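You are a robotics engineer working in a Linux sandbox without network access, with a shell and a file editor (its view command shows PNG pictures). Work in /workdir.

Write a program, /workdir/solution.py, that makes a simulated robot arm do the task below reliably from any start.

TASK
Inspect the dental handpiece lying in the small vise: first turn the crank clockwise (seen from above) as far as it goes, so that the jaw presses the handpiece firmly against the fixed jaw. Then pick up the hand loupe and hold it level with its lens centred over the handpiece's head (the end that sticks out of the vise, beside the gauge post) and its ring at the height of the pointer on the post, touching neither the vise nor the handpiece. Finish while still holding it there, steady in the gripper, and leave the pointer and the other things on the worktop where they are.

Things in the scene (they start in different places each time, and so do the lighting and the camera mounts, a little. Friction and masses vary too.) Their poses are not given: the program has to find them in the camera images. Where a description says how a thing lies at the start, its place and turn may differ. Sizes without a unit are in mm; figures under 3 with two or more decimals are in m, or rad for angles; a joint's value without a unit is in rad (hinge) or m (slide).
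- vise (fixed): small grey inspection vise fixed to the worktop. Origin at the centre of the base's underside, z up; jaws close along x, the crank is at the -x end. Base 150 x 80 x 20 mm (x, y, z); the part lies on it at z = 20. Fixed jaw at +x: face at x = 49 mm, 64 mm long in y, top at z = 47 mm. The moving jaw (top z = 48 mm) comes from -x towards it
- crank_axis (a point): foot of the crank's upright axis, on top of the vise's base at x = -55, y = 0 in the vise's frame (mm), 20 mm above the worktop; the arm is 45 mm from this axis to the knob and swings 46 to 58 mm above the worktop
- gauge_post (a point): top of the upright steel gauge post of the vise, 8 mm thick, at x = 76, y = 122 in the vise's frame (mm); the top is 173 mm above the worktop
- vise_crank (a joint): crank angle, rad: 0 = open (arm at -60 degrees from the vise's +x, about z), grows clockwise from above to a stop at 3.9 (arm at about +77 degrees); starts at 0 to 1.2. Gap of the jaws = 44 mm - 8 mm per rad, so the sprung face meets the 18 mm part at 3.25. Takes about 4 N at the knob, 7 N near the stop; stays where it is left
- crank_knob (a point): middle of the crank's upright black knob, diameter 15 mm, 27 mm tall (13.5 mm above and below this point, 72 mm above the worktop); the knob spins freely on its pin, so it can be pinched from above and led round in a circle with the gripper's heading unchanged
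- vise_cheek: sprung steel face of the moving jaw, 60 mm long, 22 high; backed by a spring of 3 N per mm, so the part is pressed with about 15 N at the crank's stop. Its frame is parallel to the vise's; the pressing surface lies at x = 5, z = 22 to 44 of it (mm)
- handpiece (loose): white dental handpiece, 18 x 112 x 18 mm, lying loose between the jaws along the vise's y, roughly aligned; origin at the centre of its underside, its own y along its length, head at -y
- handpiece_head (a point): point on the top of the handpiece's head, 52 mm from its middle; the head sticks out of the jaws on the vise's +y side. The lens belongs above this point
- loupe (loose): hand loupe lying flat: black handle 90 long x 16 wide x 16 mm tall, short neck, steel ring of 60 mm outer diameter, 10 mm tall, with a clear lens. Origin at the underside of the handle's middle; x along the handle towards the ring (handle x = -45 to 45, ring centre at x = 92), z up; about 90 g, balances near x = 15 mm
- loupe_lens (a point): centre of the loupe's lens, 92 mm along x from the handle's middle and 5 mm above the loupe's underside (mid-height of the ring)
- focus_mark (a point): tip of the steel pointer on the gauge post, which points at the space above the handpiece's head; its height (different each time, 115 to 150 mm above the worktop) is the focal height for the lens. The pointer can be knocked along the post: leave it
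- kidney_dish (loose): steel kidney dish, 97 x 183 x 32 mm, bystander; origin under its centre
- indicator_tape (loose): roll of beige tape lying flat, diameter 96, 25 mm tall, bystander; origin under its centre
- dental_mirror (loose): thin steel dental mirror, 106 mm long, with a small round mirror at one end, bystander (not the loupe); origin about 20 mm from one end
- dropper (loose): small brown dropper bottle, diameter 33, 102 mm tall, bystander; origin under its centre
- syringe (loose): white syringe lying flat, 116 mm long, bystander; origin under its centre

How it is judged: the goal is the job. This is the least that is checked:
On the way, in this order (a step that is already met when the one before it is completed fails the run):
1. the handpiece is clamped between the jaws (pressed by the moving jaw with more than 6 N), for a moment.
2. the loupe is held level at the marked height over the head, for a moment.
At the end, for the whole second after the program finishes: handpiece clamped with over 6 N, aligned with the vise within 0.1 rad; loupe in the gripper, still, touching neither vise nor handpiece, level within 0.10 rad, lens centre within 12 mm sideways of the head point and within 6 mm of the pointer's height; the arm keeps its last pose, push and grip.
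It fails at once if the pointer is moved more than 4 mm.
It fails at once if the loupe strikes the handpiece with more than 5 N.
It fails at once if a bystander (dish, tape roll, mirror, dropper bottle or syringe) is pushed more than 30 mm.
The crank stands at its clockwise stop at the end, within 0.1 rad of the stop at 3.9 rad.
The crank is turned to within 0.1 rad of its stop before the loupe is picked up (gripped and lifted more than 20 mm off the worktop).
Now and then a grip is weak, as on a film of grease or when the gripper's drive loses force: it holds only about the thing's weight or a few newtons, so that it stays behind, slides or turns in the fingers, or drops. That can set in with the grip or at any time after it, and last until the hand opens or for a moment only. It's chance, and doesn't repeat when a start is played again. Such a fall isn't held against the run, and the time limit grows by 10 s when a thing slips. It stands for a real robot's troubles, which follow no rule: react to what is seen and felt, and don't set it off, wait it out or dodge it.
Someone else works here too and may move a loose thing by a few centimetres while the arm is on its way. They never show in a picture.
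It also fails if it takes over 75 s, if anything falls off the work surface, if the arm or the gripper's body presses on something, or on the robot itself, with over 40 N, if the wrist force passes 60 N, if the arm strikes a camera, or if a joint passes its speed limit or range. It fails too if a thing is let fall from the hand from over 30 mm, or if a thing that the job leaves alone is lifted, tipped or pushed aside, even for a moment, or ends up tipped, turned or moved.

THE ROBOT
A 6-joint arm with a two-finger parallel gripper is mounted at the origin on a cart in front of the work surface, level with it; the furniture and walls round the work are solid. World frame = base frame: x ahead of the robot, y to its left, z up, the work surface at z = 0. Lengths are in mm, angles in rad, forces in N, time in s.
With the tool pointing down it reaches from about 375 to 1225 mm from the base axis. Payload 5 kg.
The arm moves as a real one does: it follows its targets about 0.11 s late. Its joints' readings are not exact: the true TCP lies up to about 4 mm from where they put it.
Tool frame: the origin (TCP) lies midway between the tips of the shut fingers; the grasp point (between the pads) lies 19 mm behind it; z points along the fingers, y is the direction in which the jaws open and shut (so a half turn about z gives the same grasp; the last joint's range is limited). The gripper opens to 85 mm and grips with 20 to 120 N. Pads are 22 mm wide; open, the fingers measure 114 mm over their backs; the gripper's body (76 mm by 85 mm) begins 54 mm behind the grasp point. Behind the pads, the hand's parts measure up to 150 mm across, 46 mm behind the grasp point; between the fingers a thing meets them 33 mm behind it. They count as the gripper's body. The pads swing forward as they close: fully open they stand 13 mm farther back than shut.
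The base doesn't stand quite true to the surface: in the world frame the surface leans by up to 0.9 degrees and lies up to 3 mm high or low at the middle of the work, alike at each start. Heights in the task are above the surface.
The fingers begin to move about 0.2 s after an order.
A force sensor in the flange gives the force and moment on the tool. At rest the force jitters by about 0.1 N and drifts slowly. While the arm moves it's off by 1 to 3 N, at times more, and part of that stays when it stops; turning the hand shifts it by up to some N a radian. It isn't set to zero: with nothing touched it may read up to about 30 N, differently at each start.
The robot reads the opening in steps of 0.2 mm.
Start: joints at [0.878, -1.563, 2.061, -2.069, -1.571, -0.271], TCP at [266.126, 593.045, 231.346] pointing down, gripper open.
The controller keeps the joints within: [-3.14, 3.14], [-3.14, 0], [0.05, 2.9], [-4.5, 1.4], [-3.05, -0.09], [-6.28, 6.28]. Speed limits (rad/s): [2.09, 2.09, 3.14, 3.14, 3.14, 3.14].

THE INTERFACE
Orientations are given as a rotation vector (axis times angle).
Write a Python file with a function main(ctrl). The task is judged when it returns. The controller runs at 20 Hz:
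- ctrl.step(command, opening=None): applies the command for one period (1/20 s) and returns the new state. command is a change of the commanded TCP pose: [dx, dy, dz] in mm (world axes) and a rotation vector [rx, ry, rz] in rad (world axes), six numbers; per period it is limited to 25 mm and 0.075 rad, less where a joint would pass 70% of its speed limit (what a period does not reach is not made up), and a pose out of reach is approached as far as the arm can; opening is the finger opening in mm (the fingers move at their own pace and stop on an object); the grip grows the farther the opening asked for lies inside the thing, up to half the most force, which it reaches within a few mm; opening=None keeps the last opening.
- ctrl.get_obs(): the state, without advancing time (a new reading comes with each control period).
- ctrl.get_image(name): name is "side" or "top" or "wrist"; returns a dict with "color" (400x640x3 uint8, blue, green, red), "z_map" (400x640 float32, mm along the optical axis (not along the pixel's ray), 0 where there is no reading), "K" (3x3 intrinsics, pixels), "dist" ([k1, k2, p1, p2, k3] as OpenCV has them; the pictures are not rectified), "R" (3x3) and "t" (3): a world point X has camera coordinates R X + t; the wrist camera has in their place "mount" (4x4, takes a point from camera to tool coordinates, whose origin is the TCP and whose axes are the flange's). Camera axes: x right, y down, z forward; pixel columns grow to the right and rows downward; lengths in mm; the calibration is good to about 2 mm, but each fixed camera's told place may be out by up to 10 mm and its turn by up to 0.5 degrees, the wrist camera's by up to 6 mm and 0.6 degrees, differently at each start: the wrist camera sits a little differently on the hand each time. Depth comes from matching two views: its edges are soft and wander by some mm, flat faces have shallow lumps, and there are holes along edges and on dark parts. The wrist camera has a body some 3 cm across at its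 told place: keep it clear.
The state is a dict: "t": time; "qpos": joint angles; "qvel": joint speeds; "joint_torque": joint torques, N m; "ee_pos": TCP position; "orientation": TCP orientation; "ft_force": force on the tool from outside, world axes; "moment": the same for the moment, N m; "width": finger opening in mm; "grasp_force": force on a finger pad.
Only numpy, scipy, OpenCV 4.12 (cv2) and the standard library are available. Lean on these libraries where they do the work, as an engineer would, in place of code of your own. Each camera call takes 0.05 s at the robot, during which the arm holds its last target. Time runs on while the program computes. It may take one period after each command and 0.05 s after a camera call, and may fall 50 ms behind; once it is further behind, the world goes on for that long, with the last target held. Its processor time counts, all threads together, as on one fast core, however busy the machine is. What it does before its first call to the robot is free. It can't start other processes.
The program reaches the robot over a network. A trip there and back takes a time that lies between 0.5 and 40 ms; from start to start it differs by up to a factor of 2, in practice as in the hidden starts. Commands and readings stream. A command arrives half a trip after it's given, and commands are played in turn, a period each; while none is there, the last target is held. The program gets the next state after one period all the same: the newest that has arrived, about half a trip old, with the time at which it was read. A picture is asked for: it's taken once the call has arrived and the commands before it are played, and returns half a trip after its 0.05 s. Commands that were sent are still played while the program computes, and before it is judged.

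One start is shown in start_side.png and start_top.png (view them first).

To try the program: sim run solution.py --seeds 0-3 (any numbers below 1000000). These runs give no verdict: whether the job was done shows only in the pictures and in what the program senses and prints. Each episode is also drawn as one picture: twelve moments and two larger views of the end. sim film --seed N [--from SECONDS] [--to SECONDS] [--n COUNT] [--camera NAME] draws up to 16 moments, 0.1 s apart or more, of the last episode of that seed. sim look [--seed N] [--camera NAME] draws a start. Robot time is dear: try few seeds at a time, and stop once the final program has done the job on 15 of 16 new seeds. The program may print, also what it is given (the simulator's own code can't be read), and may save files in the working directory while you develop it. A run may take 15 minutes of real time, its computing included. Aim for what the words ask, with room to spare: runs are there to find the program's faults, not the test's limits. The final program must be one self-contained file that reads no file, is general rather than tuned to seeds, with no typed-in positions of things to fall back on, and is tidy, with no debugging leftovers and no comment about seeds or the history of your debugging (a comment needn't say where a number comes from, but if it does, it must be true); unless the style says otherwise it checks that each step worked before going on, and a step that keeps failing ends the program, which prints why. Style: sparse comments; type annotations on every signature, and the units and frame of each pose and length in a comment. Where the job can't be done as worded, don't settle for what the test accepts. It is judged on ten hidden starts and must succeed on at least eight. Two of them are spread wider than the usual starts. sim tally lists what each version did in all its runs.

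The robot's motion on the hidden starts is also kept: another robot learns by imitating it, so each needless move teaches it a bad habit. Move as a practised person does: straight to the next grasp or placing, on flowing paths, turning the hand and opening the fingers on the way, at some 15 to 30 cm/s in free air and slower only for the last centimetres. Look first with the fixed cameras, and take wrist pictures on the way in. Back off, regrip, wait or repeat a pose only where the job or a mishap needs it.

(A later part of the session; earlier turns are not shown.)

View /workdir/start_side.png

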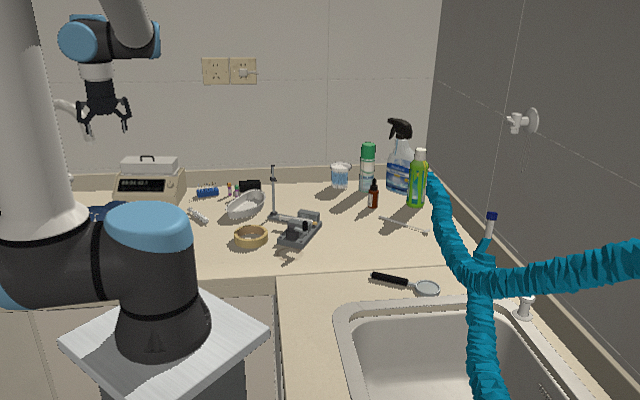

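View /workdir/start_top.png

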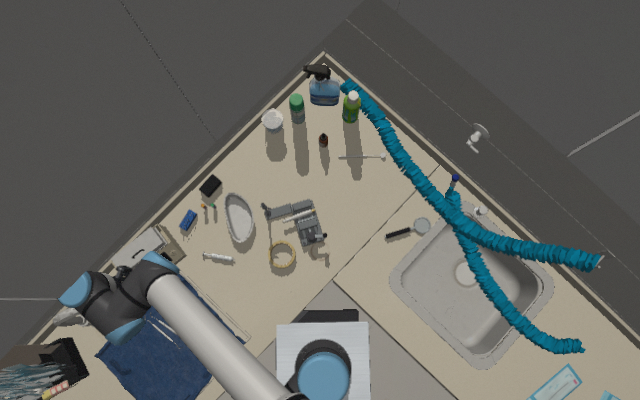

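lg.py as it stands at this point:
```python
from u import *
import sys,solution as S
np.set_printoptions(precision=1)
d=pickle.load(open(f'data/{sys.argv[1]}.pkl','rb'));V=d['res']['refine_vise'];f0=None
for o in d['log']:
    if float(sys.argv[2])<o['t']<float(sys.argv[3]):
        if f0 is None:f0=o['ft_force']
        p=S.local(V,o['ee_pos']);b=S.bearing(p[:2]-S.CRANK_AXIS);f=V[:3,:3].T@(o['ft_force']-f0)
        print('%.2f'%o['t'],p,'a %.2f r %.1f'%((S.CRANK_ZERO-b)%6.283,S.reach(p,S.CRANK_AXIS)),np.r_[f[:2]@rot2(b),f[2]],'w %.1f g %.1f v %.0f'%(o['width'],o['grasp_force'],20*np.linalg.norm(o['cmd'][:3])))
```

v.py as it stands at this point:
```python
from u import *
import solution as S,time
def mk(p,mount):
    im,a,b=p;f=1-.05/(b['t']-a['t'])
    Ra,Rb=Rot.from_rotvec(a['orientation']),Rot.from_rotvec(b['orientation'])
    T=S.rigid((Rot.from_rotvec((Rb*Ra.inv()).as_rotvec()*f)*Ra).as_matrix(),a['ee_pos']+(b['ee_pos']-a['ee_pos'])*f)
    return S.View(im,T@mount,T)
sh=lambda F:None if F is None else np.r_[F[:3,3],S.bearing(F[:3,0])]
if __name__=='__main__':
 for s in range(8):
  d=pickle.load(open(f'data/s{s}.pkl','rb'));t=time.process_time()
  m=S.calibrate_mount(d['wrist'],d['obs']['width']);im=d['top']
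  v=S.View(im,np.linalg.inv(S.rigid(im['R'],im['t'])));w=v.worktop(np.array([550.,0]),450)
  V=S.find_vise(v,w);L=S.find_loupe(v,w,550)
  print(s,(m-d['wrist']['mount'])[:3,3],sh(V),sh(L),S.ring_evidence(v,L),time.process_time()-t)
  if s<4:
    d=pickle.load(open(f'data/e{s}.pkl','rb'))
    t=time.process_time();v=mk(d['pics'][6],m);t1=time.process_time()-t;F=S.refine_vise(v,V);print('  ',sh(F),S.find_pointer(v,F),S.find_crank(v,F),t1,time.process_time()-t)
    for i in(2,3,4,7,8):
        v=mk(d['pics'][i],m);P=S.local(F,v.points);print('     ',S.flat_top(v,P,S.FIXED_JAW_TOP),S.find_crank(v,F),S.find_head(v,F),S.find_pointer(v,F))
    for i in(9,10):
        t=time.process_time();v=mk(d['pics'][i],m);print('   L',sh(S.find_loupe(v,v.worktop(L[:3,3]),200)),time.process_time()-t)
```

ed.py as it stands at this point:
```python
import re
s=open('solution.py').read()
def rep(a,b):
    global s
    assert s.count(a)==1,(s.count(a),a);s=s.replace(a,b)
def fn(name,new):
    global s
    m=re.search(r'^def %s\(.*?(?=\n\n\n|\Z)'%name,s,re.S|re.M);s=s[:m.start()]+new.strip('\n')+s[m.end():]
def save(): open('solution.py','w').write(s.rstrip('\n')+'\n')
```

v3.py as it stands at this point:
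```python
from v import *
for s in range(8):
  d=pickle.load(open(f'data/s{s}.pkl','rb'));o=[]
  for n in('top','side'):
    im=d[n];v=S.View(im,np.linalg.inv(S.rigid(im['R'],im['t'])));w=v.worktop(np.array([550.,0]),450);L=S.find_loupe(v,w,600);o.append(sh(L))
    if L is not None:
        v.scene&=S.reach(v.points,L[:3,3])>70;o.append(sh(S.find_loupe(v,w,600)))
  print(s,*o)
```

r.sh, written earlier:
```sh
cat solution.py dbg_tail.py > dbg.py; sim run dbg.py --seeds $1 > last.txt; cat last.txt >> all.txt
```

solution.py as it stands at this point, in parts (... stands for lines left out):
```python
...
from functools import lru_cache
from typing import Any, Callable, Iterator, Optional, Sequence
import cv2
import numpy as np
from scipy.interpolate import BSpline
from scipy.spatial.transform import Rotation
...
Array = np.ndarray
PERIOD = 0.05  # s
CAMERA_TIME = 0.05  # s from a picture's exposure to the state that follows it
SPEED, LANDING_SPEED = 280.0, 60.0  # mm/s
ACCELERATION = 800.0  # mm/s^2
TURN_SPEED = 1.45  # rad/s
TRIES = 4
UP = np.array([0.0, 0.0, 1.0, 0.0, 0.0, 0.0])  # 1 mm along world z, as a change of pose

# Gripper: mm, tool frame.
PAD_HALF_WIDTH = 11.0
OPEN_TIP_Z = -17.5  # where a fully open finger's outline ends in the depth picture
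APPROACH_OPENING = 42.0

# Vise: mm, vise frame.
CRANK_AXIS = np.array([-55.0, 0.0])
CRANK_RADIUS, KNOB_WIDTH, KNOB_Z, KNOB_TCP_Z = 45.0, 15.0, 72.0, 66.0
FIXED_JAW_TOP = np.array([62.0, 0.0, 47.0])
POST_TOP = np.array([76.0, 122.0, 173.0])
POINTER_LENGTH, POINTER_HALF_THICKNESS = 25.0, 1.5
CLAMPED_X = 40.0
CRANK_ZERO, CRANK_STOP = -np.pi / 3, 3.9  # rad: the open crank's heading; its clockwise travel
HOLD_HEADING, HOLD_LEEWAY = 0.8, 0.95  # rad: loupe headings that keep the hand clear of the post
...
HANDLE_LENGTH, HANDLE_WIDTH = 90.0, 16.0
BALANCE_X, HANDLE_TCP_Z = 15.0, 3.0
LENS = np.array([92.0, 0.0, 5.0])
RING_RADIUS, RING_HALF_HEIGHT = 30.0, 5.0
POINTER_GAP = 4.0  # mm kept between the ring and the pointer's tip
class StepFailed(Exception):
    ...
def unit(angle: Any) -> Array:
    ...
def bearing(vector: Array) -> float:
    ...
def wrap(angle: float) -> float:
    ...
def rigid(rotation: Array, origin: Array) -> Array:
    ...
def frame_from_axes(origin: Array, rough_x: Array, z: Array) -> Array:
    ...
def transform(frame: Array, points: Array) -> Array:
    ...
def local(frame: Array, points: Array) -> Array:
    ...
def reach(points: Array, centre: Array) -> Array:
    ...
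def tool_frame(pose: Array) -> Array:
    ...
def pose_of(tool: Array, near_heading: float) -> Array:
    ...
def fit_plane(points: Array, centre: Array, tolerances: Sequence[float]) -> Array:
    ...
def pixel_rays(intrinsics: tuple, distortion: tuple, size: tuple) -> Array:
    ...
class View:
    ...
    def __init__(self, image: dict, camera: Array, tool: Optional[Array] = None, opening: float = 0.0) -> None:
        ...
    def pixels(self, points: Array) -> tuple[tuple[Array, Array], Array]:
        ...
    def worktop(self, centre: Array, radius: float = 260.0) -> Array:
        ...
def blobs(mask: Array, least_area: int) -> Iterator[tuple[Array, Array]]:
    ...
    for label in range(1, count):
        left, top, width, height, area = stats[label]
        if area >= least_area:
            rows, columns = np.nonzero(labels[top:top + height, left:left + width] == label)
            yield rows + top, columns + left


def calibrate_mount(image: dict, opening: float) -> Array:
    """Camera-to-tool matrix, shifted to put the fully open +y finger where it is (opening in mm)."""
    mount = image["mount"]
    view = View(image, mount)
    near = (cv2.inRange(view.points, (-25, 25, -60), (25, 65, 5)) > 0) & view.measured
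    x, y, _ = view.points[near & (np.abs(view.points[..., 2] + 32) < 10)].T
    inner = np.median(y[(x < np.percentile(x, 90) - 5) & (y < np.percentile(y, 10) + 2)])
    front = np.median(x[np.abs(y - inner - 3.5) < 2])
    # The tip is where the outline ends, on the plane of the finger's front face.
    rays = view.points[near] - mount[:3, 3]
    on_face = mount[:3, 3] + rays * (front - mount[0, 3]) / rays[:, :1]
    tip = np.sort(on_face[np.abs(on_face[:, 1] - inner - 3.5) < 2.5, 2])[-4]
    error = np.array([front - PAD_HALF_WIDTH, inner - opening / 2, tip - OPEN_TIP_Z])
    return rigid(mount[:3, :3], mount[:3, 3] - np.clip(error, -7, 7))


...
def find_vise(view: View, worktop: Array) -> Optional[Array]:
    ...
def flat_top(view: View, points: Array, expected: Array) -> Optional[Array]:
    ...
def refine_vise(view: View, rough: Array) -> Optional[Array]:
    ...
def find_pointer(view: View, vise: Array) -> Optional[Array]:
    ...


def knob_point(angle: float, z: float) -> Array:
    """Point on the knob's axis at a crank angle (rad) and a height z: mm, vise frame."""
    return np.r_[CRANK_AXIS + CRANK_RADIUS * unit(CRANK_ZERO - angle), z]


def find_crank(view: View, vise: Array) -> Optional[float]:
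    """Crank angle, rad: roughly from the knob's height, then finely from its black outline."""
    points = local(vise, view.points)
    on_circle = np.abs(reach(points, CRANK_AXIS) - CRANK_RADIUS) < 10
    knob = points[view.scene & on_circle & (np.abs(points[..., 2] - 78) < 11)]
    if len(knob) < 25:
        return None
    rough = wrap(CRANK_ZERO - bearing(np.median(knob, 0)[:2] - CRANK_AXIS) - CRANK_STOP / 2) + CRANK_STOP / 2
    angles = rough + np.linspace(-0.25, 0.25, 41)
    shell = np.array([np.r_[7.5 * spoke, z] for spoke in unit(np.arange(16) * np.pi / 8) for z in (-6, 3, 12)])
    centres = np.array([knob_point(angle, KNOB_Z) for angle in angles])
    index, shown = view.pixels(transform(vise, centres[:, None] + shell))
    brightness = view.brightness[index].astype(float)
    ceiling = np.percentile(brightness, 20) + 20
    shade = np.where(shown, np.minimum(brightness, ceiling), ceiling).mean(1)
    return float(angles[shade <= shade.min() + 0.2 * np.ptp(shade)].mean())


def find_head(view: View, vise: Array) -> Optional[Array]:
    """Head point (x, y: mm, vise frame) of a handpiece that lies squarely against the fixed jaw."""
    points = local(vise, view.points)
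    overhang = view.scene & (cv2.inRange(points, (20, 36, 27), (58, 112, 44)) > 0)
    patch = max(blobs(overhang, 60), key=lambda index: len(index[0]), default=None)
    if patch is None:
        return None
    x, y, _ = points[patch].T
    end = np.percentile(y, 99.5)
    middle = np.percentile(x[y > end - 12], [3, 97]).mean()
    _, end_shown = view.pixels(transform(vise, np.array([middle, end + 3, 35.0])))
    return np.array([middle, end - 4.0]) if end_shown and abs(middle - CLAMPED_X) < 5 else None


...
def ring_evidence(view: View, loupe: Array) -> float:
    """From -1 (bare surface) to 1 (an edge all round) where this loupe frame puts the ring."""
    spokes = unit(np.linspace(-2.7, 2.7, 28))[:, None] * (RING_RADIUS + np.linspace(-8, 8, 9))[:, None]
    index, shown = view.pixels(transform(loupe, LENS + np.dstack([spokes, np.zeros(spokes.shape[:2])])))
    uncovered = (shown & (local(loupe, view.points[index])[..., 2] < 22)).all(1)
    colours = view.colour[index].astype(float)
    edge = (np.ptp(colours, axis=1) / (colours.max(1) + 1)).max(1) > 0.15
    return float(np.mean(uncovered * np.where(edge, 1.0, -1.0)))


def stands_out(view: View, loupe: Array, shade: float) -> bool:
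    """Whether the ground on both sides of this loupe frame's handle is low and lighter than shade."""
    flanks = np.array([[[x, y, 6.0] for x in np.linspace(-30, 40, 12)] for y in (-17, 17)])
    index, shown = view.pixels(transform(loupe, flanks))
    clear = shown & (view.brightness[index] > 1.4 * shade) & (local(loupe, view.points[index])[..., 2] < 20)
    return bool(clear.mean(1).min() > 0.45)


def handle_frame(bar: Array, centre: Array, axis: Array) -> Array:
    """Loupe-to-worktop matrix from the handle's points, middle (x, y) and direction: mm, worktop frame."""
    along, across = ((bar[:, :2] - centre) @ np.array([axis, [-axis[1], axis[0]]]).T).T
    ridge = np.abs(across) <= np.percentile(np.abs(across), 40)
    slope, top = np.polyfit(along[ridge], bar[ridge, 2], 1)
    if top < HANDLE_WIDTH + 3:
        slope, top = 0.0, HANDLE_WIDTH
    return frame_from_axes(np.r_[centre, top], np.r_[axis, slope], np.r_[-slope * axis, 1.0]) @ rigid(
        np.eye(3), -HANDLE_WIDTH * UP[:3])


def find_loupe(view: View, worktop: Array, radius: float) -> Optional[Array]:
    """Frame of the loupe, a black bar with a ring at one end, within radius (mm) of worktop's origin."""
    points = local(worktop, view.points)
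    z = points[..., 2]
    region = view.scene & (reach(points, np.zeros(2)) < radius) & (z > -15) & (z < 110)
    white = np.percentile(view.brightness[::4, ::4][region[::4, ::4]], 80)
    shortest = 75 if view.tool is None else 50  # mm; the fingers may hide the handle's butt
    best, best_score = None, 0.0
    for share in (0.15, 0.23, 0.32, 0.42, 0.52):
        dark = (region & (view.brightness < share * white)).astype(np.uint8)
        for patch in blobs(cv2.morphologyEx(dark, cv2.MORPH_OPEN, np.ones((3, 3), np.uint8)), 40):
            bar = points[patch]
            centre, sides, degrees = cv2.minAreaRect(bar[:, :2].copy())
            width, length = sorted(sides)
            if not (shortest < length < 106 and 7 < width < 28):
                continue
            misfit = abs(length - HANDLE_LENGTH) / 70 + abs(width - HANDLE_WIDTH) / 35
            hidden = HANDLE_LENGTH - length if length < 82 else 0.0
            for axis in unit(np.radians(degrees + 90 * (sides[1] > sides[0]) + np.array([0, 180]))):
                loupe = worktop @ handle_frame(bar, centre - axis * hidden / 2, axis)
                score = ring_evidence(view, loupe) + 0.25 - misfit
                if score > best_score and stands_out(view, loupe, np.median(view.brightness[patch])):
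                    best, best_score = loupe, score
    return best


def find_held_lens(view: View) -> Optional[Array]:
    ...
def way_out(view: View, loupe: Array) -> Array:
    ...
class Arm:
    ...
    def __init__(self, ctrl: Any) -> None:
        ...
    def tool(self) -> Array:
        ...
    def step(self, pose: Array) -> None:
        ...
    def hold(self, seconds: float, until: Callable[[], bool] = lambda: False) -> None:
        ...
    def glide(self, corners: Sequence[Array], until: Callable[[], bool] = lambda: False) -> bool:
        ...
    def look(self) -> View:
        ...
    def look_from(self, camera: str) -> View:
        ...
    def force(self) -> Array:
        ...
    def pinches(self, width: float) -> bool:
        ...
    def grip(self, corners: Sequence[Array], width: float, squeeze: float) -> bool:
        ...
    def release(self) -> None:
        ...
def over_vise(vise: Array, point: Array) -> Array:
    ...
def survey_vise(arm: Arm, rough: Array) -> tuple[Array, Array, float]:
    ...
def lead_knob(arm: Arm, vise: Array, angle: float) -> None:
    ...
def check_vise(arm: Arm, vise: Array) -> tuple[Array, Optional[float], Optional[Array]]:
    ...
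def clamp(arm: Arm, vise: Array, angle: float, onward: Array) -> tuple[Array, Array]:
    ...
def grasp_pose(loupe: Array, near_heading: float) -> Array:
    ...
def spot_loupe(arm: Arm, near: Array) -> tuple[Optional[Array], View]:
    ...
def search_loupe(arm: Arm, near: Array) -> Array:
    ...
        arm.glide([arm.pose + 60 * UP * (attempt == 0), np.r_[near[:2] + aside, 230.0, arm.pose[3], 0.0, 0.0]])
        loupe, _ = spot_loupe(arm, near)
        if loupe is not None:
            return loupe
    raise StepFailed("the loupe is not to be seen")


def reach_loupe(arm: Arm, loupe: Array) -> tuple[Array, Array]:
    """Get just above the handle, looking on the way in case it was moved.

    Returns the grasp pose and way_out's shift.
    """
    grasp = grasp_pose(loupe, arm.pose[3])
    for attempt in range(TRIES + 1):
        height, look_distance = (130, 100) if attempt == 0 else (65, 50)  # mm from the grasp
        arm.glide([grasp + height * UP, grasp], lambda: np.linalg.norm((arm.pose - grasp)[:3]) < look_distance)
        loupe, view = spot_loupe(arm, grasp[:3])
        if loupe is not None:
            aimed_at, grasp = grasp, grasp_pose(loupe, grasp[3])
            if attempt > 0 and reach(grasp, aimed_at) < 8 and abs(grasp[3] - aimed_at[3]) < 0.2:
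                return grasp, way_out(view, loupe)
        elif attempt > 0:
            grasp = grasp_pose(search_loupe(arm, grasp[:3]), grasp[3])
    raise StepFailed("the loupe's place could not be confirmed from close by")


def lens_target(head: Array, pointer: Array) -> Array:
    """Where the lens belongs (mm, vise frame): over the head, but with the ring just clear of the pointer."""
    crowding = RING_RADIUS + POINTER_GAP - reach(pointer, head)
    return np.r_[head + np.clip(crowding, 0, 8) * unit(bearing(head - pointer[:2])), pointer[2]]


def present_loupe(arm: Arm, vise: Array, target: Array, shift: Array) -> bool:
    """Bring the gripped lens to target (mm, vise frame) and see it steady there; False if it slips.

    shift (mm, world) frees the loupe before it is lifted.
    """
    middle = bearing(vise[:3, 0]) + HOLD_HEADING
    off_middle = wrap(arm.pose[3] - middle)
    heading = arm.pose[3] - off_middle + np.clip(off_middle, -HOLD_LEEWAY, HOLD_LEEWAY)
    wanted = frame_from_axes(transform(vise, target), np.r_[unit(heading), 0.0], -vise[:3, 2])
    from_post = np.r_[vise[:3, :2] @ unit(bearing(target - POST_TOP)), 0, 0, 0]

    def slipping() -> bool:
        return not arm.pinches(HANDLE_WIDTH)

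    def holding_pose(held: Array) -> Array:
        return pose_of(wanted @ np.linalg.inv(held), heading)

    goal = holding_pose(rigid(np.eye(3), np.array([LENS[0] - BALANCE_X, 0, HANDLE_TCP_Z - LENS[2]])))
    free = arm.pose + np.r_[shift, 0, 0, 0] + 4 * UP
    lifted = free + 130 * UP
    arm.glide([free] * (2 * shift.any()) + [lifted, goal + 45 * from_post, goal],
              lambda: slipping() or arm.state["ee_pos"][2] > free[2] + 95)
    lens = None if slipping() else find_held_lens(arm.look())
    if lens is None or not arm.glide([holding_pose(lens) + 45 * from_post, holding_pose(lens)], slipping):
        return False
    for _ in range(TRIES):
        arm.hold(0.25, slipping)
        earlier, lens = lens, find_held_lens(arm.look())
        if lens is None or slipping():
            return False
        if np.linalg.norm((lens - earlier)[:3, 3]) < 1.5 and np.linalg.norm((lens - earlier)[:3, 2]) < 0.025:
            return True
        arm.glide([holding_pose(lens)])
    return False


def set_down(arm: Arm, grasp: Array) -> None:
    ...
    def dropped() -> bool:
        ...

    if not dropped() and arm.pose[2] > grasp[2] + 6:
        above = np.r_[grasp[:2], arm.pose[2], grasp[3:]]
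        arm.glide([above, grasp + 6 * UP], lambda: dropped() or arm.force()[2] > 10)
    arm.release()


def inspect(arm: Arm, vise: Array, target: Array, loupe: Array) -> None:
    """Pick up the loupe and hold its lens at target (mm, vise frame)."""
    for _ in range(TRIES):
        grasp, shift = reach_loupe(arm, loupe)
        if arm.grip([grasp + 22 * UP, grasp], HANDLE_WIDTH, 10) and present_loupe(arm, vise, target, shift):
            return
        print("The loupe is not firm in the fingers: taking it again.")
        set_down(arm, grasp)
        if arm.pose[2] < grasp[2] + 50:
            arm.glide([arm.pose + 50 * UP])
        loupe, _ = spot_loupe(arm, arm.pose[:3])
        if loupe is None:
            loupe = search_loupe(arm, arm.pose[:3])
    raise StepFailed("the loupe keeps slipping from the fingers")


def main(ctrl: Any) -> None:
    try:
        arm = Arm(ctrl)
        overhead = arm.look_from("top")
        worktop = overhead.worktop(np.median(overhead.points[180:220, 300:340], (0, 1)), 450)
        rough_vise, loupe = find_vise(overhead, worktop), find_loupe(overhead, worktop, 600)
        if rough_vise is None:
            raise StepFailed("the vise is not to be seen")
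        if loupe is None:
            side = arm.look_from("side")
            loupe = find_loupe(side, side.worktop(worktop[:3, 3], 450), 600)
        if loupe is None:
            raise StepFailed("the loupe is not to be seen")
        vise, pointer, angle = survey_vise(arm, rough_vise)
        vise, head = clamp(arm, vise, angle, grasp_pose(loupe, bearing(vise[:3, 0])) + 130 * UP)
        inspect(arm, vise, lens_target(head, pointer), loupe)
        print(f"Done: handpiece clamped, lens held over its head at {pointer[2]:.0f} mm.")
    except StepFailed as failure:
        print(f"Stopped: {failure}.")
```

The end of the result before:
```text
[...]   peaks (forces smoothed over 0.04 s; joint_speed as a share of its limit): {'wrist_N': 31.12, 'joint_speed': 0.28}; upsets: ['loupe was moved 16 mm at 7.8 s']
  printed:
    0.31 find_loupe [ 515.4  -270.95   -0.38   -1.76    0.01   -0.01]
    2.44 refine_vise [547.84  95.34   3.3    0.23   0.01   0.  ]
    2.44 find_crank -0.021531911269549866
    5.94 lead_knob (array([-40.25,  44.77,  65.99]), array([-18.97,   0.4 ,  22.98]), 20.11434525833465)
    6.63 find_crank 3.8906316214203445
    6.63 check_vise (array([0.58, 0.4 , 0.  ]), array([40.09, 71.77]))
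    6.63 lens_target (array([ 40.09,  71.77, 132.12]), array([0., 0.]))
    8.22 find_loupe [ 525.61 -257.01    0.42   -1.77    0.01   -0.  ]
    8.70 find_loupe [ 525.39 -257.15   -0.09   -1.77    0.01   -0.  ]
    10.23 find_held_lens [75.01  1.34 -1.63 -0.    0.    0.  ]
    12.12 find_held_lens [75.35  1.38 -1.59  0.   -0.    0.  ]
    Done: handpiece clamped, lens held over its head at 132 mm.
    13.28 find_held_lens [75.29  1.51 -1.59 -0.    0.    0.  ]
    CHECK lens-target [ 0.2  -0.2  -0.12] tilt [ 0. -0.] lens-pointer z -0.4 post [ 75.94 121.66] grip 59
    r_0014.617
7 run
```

```bash
cd /workdir; python3 lg.py r_0020.704 8.4 12.4 | awk 'NR%2'; cat > v4.py <<'E'
from v import *
import glob
ims=[]
for f in sorted(glob.glob('data/r_*')):
    d=pickle.load(open(f,'rb'));p=d['pics'];m=S.calibrate_mount(p[0][0],p[0][1]['width']);v=mk(p[2],m);V=d['res']['refine_vise'];a=S.find_crank(v,V)
    P=S.local(V,v.points);k=P[v.scene&(abs(S.reach(P,S.CRANK_AXIS)-45)<12)&(abs(P[...,2]-78)<11)]
    o=[]
    for q in (k,k[k[:,2]>81]):
        if len(q)<3:continue
        c=np.percentile(q[:,:2],[2,98],axis=0).mean(0)-S.CRANK_AXIS;o+=[S.CRANK_ZERO-S.bearing(c),np.hypot(*c),len(q)]
    print(f,round(a,3),np.array(o))
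    (r,c),_=v.pixels(S.transform(V,S.knob_point(a,72)));g=(255*(p[2][0]['color']/255.)**.6).astype(np.uint8);g[r,c]=(0,0,255)
    ims.append(cv2.resize(np.vstack([g[r-25:r+25,c-25:c+25],cm(P[...,2],20,90,v.measured)[r-25:r+25,c-25:c+25]]),None,fx=4,fy=4,interpolation=0))
cv2.imwrite('a.png',np.hstack(ims[:9]))
E
python3 v4.py
```

View /workdir/a.png

```text
8.48 [ -69.5 -140.6   54.5] a 0.63 r 141.3 [0. 0. 0.] w 42.0 g 0.0 v 199
8.58 [ -69.1 -141.9   45.6] a 0.62 r 142.6 [-1.4  0.4  3.1] w 42.0 g 0.0 v 162
8.68 [ -69.4 -143.7   29.6] a 0.62 r 144.4 [0.6 0.8 0.3] w 42.0 g 0.0 v 109
8.78 [ -69.9 -144.5   15.9] a 0.63 r 145.3 [-0.   0.9  1.3] w 42.0 g 0.0 v 69
8.88 [ -70.  -144.7    6.5] a 0.63 r 145.5 [-0.3 -0.2  1.1] w 42.0 g 0.0 v 2
8.98 [ -70.1 -144.7    2.5] a 0.63 r 145.5 [ 0.2 -0.1  1.1] w 40.6 g 0.0 v 0
9.08 [ -70.  -144.8    1.7] a 0.63 r 145.6 [-0.3 -0.3  1.6] w 26.2 g 0.0 v 0
9.18 [ -69.7 -145.     1.9] a 0.62 r 145.7 [-1.1 -1.6  9.7] w 14.2 g 59.1 v 0
9.28 [ -69.8 -144.9    2. ] a 0.63 r 145.7 [-0.1 -0.1  0.6] w 14.2 g 58.5 v 54
9.38 [ -70.1 -144.7    4.5] a 0.63 r 145.5 [-0.5 -0.4 -0.8] w 14.2 g 58.5 v 140
9.48 [ -70.2 -144.4   13.6] a 0.63 r 145.2 [ 0.6 -0.7 -1.2] w 15.5 g 14.7 v 220
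9.58 [ -70.2 -143.2   30.5] a 0.63 r 144.0 [ 0.3 -0.9 -0.6] w 15.5 g 13.0 v 280
9.68 [ -69.9 -139.6   54.4] a 0.63 r 140.4 [1.1 0.3 1.4] w 15.5 g 12.9 v 280
9.78 [ -69.4 -132.    80.7] a 0.63 r 132.8 [2.2 1.7 0.6] w 15.5 g 12.9 v 280
9.88 [ -68.7 -118.8  105. ] a 0.64 r 119.6 [ 1.  -1.1  1. ] w 15.5 g 12.9 v 280
10.07 [-67.8 -92.3 130.6] a 0.66 r 93.2 [2.8 0.2 0. ] w 15.5 g 12.9 v 280
10.17 [-67.2 -74.1 138.9] a 0.69 r 75.1 [ 1.4 -0.4  1.7] w 15.5 g 12.9 v 280
10.27 [-66.  -48.6 145.7] a 0.75 r 49.8 [ 1.3  0.2 -0.2] w 15.5 g 12.9 v 280
10.37 [-64.8 -21.1 148.6] a 0.96 r 23.2 [ 1.1 -0.8  1.3] w 15.5 g 12.9 v 280
10.47 [-62.6   6.7 149. ] a 2.82 r 10.2 [ 0.9 -0.6 -0.1] w 15.5 g 12.9 v 250
10.57 [-57.7  32.9 149. ] a 3.58 r 33.0 [0.6 0.8 0.7] w 15.5 g 12.9 v 172
10.67 [-51.   53.3 148.9] a 3.74 r 53.5 [1.8 0.2 0.3] w 15.5 g 12.9 v 116
10.77 [-44.7  67.1 148.9] a 3.82 r 67.9 [ 1.2 -0.3  0.2] w 15.5 g 12.9 v 77
10.87 [-39.6  75.9 148.8] a 3.86 r 77.4 [ 0.2 -0.3  0.1] w 15.5 g 12.9 v 9
10.97 [-37.   80.  148.9] a 3.89 r 82.0 [ 0.6 -0.2  0.5] w 15.5 g 12.9 v 0
11.07 [-36.4  80.9 148.8] a 3.89 r 83.0 [-0.  -0.   0.3] w 15.5 g 12.9 v 0
data/r_0004.485.pkl 0.922 [  0.977  45.397 244.      0.953  43.588 113.   ]
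data/r_0012.359.pkl 0.77 [  0.81   45.358 277.      0.816  43.334 145.   ]
data/r_0014.617.pkl -0.022 [  0.15   45.636 252.      0.115  43.145 131.   ]
data/r_0014.688.pkl 0.858 [  0.852  45.709 241.      0.836  44.461 118.   ]
data/r_0020.704.pkl -0.1 [  0.037  44.39  278.      0.009  43.609 161.   ]
data/r_0023.022.pkl 1.027 [  1.056  45.132 262.      1.055  43.517 143.   ]
data/r_0024.409.pkl 0.639 [  0.664  43.737 264.      0.657  43.441 137.   ]
data/r_0024.646.pkl 0.634 [  0.631  44.721 250.      0.598  43.565 143.   ]
data/r_0031.470.pkl 0.299 [  0.328  46.206 230.      0.295  44.531 113.   ]
```

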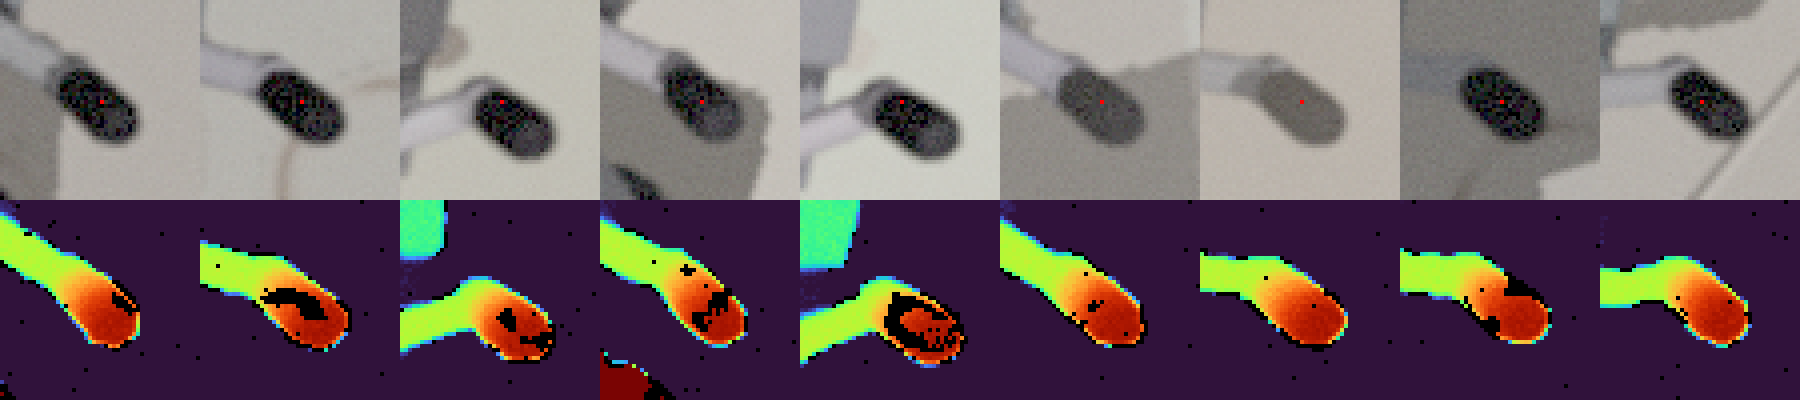

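```bash
cd /workdir; python3 - <<'E'
from ed import *
fn('find_crank','''
def find_crank(view: View, vise: Array) -> Optional[float]:
    """Crank angle, rad, from the knob: the only part of the crank that stands this high."""
    points = local(vise, view.points)
    on_circle = np.abs(reach(points, CRANK_AXIS) - CRANK_RADIUS) < 12
    knob = largest_blob(view.scene & on_circle & (np.abs(points[..., 2] - 78) < 11), 100)
    if knob is None:
        return None
    centre = np.percentile(points[knob][:, :2], [2, 98], axis=0).mean(0)
    return wrap(CRANK_ZERO - bearing(centre - CRANK_AXIS) - CRANK_STOP / 2) + CRANK_STOP / 2
''')
rep("CRANK_RADIUS, KNOB_WIDTH, KNOB_Z, KNOB_TCP_Z = 45.0, 15.0, 72.0, 66.0","CRANK_RADIUS, KNOB_WIDTH, KNOB_TCP_Z = 45.0, 15.0, 66.0")
rep("max(blobs(overhang, 60), key=lambda index: len(index[0]), default=None)","largest_blob(overhang, 60)")
rep("def calibrate_mount(",'''def largest_blob(mask: Array, least_area: int) -> Optional[tuple[Array, Array]]:
    return max(blobs(mask, least_area), key=lambda index: len(index[0]), default=None)


def calibrate_mount(''')
rep('''> 0.15
    return float(np.mean(uncovered''','''> 0.15
    if view.tool is not None:  # from close by, the lens also shows in depth
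        edge &= np.abs(heights[:, 0] - 9) < 6
    return float(np.mean(uncovered''')
rep("    uncovered = (shown & (local(loupe, view.points[index])[..., 2] < 22)).all(1)\n","    heights = local(loupe, view.points[index])[..., 2]\n    uncovered = (shown & (heights < 22)).all(1)\n")
rep("(0.15, 0.23, 0.32, 0.42, 0.52)","(0.15, 0.23, 0.32, 0.42, 0.52, 0.62)")
rep("1.4 * shade","1.3 * shade")
rep('''    region = view.scene & (reach(points, np.zeros(2)) < radius) & (z > -15) & (z < 110)
''','''    # From close by, the fingers may hide the handle's butt, and a dropped loupe may lie on something.
    shortest, highest = (75, 28) if view.tool is None else (50, 110)  # mm
    region = view.scene & (reach(points, np.zeros(2)) < radius) & (z > -15) & (z < highest)
''')
rep("    shortest = 75 if view.tool is None else 50  # mm; the fingers may hide the handle's butt\n","")
rep('''    return frame_from_axes(np.r_[centre, top], np.r_[axis, slope], np.r_[-slope * axis, 1.0]) @ rigid(
        np.eye(3), -HANDLE_WIDTH * UP[:3])''','''    on_top = frame_from_axes(np.r_[centre, top], np.r_[axis, slope], np.r_[-slope * axis, 1.0])
    return on_top @ rigid(np.eye(3), -HANDLE_WIDTH * UP[:3])''')
fn('reach_loupe','''
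def lined_up(pose: Array, grasp: Array) -> bool:
    """Whether the open fingers at this pose would come down either side of the handle."""
    return reach(pose, grasp) < 8 and abs(pose[3] - grasp[3]) < 0.2


def reach_loupe(arm: Arm, loupe: Array) -> tuple[Array, Array]:
    """Get just above the handle, looking on the way in case it was moved.

    Returns the grasp pose, and the pose beside it from which the loupe is free to be lifted.
    """
    grasp = grasp_pose(loupe, arm.pose[3])

    def distance() -> float:
        return float(np.linalg.norm((arm.pose - grasp)[:3]))

    def close() -> bool:
        return distance() < 50 and lined_up(arm.pose, grasp)

    for _ in range(2 * TRIES):
        far = reach(arm.pose, grasp) > 100
        if far:
            arm.glide([grasp + 130 * UP, grasp], lambda: distance() < 100)
        elif not close():
            arm.glide([arm.pose + 60 * UP] * int(arm.pose[2] < grasp[2] + 25) + [grasp + 65 * UP, grasp], close)
        loupe, view = spot_loupe(arm, grasp[:3])
        if loupe is not None:
            grasp = grasp_pose(loupe, grasp[3])
            if close():
                return grasp, grasp + np.r_[way_out(view, loupe), 0, 0, 0]
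        elif not far:
            grasp = grasp_pose(search_loupe(arm, grasp[:3]), grasp[3])
    raise StepFailed("the loupe's place could not be confirmed from close by")
''')
rep("        return distance() < 50 and lined_up(arm.pose, grasp)","        return distance() < 50 and lined_up(arm.pose, grasp, 6)")
rep("            if close():\n","            if distance() < 60 and lined_up(arm.pose, grasp, 12):\n")
rep('''def lined_up(pose: Array, grasp: Array) -> bool:
    """Whether the open fingers at this pose would come down either side of the handle."""
    return reach(pose, grasp) < 8 and abs(pose[3] - grasp[3]) < 0.2''','''def lined_up(pose: Array, grasp: Array, tolerance: float) -> bool:
    """Whether a pose is above the grasp pose, and turned like it, within tolerance (mm) along the handle."""
    return max(reach(pose, grasp), abs(pose[3] - grasp[3]) * HANDLE_LENGTH / 2) < tolerance''')
rep('''            arm.glide([arm.pose + 60 * UP] * int(arm.pose[2] < grasp[2] + 25) + [grasp + 65 * UP, grasp], close)
''','''            rise = [arm.pose + 60 * UP] if arm.pose[2] < grasp[2] + 25 else []
            arm.glide([*rise, grasp + 65 * UP, grasp], close)
''')
fn('present_loupe','''
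def present_loupe(arm: Arm, vise: Array, target: Array, free: Array) -> bool:
    """Lift the loupe by way of the free pose and see its lens steady at target (mm, vise frame).

    Returns False as soon as it has to be gripped again.
    """
    off_middle = wrap(arm.pose[3] - bearing(vise[:3, 0]) - HOLD_HEADING)
    heading = arm.pose[3] - off_middle + np.clip(off_middle, -HOLD_LEEWAY, HOLD_LEEWAY)
    wanted = frame_from_axes(transform(vise, target), np.r_[unit(heading), 0.0], -vise[:3, 2])
    run_in = 45 * np.r_[vise[:3, :2] @ unit(bearing(target - POST_TOP)), 0, 0, 0]  # mm, world

    def holding_pose(held: Array) -> Array:
        return pose_of(wanted @ np.linalg.inv(held), heading)

    def lost() -> bool:
        return abs(arm.state["width"] - HANDLE_WIDTH) > 4

    def weak() -> bool:
        return lost() or arm.state["grasp_force"] < FIRM_GRIP

    def seated_lens() -> Optional[Array]:
        held = None if lost() else find_held_lens(arm.look())
        return held if held is not None and np.linalg.norm(held[:2, 2]) < 0.15 else None

    goal = holding_pose(rigid(np.eye(3), np.array([LENS[0] - BALANCE_X, 0, HANDLE_TCP_Z - LENS[2]])))
    draw_out = [free + 3 * UP, free + 15 * UP] if reach(free, arm.pose) > 1 else []
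    arm.hold(0.15, lambda: not weak())
    if not weak():
        arm.glide([*draw_out, free + 135 * UP, goal + run_in, goal], lambda: weak() or arm.pose[2] > free[2] + 105)
    lens = None if weak() else seated_lens()
    if lens is None:
        return False
    arm.glide([holding_pose(lens) + run_in, holding_pose(lens)], lost)
    for _ in range(TRIES):
        arm.hold(0.25, lost)
        earlier, lens = lens, seated_lens()
        if lens is None:
            return False
        if np.linalg.norm((lens - earlier)[:3, 3]) < 1.2 and np.linalg.norm((lens - earlier)[:3, 2]) < 0.025:
            return True
        arm.glide([holding_pose(lens)])
    return False
''')
rep("APPROACH_OPENING = 42.0\n","APPROACH_OPENING = 42.0\nFIRM_GRIP = 30.0  # N on a pad\n")
fn('set_down','''
def set_down(arm: Arm, place: Array) -> None:
    """Take a slipping loupe back to the pose it was lifted from, unless it falls first, and let go."""
    def dropped() -> bool:
        return arm.state["width"] < HANDLE_WIDTH - 4

    low = place + 8 * UP  # it may have slid down in the fingers
    if not dropped() and arm.pose[2] > low[2]:
        arm.glide([np.r_[low[:2], arm.pose[2], low[3:]], low], lambda: dropped() or arm.force()[2] > 10)
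    arm.release()
    arm.hold(0.2, lambda: arm.state["width"] > APPROACH_OPENING - 2)
''')
fn('inspect','''
def inspect(arm: Arm, vise: Array, target: Array, loupe: Array) -> None:
    """Pick up the loupe, last seen at this frame, and hold its lens at target (mm, vise frame)."""
    for _ in range(TRIES):
        grasp, free = reach_loupe(arm, loupe)
        halfway = grasp + (arm.pose[2] - grasp[2]) / 2 * UP
        if arm.grip([halfway, grasp], HANDLE_WIDTH, 10) and present_loupe(arm, vise, target, free):
            return
        print("The loupe is not firm in the fingers: taking it again.")
        set_down(arm, free)
        loupe, _ = spot_loupe(arm, arm.pose[:3])
        if loupe is None:
            loupe = search_loupe(arm, arm.pose[:3])
    raise StepFailed("the loupe keeps slipping from the fingers")


def look_round(arm: Arm) -> tuple[Array, Array]:
    """Rough frames of the vise and the loupe, from the top camera."""
    for _ in range(TRIES):
        view = arm.look_from("top")
        worktop = view.worktop(np.median(view.points[180:220, 300:340], (0, 1)), 450)
        vise, loupe = find_vise(view, worktop), find_loupe(view, worktop, 520)
        if vise is not None and loupe is not None:
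            return vise, loupe
    raise StepFailed(f"the top camera does not show the {'vise' if vise is None else 'loupe'}")
''')
fn('main','''
def main(ctrl: Any) -> None:
    try:
        arm = Arm(ctrl)
        vise, loupe = look_round(arm)
        vise, pointer, angle = survey_vise(arm, vise)
        vise, head = clamp(arm, vise, angle, grasp_pose(loupe, bearing(vise[:3, 0])) + 130 * UP)
        inspect(arm, vise, lens_target(head, pointer), loupe)
        print(f"Done: handpiece clamped, lens held over its head at {pointer[2]:.0f} mm.")
    except StepFailed as failure:
        print(f"Stopped: {failure}.")
''')
save()
E
python3 v3.py; cat > sm.sh <<'E'
grep -E "^seed [0-9]+:|peaks|CHECK|Stopped|again|Error|File|way_out|r_0" last.txt | sed 's/peaks (forces.*limit)//'
E
sh r.sh 5,9-19; sh sm.sh
```

```text
0 [ 600.695 -195.905    1.441   -2.044] None [ 588.346 -193.764  -10.802   -2.097] None
1 [ 615.544 -242.412   -4.175   -2.9  ] None [ 629.851 -264.218   -9.544   -2.901] None
2 [ 568.362 -199.704    5.931   -0.299] [510.03  335.788   9.716  -3.088] [ 563.132 -194.803    4.182   -0.225] None
3 [ 578.937 -200.112    0.13     2.553] None [ 578.166 -197.223   -3.701    2.54 ] None
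4 [ 569.542 -119.629  -10.664    2.831] None None
5 [ 440.799 -160.77    -5.429   -0.275] None [ 435.859 -160.694    5.817   -0.355] None
6 [ 586.47  -249.543   -0.037   -1.036] None [941.014 -14.643   5.793  -1.788] None
7 [ 499.591 -178.172   -0.683    0.686] None [ 493.341 -167.704   -0.561    0.692] None
seed 5: ran (13.91 s, 0.15 s of it while the program computed)
  : {'wrist_N': 30.61, 'joint_speed': 0.29}
    CHECK lens-target [-0.36  0.03 -0.11] tilt [-0. -0.] lens-pointer z -0.4 post [ 75.95 121.76] grip 59
    r_0020.704
seed 9: ran (17.11 s, 0.23 s of it while the program computed)
  : {'wrist_N': 28.48, 'joint_speed': 0.51}; upsets: ['loupe was moved 22 mm at 8.3 s']
    CHECK lens-target [ 0.11  0.16 -0.13] tilt [-0.  0.] lens-pointer z -0.4 post None grip 59
    r_0025.822
seed 10: ran (13.87 s, 0.16 s of it while the program computed)
  : {'wrist_N': 20.24, 'joint_speed': 0.25}
    CHECK lens-target [-0.17  0.05 -0.07] tilt [0. 0.] lens-pointer z -0.1 post [ 76.11 121.17] grip 60
    r_0010.906
seed 11: stopped at 10.89 s: the arm or the gripper's body pressed on something with over 40 N (gripper body/arm wrist3 on bottle_green_c1) (10.89 s, 0.17 s of it while the program computed)
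  : {'wrist_N': 42.36, 'joint_speed': 0.39}
seed 12: ran (13.62 s, 0.23 s of it while the program computed)
  : {'wrist_N': 24.67, 'joint_speed': 0.38}
    CHECK lens-target [ 0.15 -0.1  -0.06] tilt [-0. -0.] lens-pointer z -0.1 post None grip 60
    r_0001.875
seed 13: ran (15.02 s, 0.16 s of it while the program computed)
  : {'wrist_N': 22.6, 'joint_speed': 0.57}; upsets: ['loupe was moved 32 mm at 7.5 s']
    CHECK lens-target [ 0.23 -0.58 -0.12] tilt [-0. -0.] lens-pointer z -0.1 post [ 77.21 119.61] grip 60
    r_0035.756
seed 14: ran (14.38 s, 0.16 s of it while the program computed)
  : {'wrist_N': 26.21, 'joint_speed': 0.49}
    CHECK lens-target [ 0.05  0.08 -0.08] tilt [-0.  0.] lens-pointer z 0.1 post None grip 60
    r_0020.972
seed 15: ran (14.45 s, 0.17 s of it while the program computed)
  : {'wrist_N': 20.75, 'joint_speed': 0.37}
    CHECK lens-target [-0.26 -0.12 -0.16] tilt [-0.  0.] lens-pointer z -0.4 post [ 76.91 122.17] grip 60
    r_0027.341
seed 16: ran (3.32 s, 0.53 s of it while the program computed)
  : {'wrist_N': 0.02, 'joint_speed': 0.0}
    Stopped: the top camera does not show the loupe.
    CHECK FAILED
    r_0010.367
seed 17: ran (14.33 s, 0.16 s of it while the program computed)
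  : {'wrist_N': 27.1, 'joint_speed': 0.29}
    CHECK lens-target [-0.03 -0.09 -0.13] tilt [0. 0.] lens-pointer z 0.5 post [ 70.67 121.75] grip 59
    r_0031.103
seed 18: ran (13.47 s, 0.17 s of it while the program computed)
  : {'wrist_N': 24.87, 'joint_speed': 0.3}; upsets: ['loupe was moved 35 mm at 3.2 s']
    CHECK lens-target [-0.08 -0.01 -0.13] tilt [0. 0.] lens-pointer z -0.3 post [ 75.71 122.65] grip 59
    r_0036.354
seed 19: ran (14.36 s, 0.15 s of it while the program computed)
  : {'wrist_N': 24.42, 'joint_speed': 0.36}
    CHECK lens-target [-0.15 -0.27 -0.13] tilt [-0.  0.] lens-pointer z -0.1 post None grip 59
    r_0028.071
```

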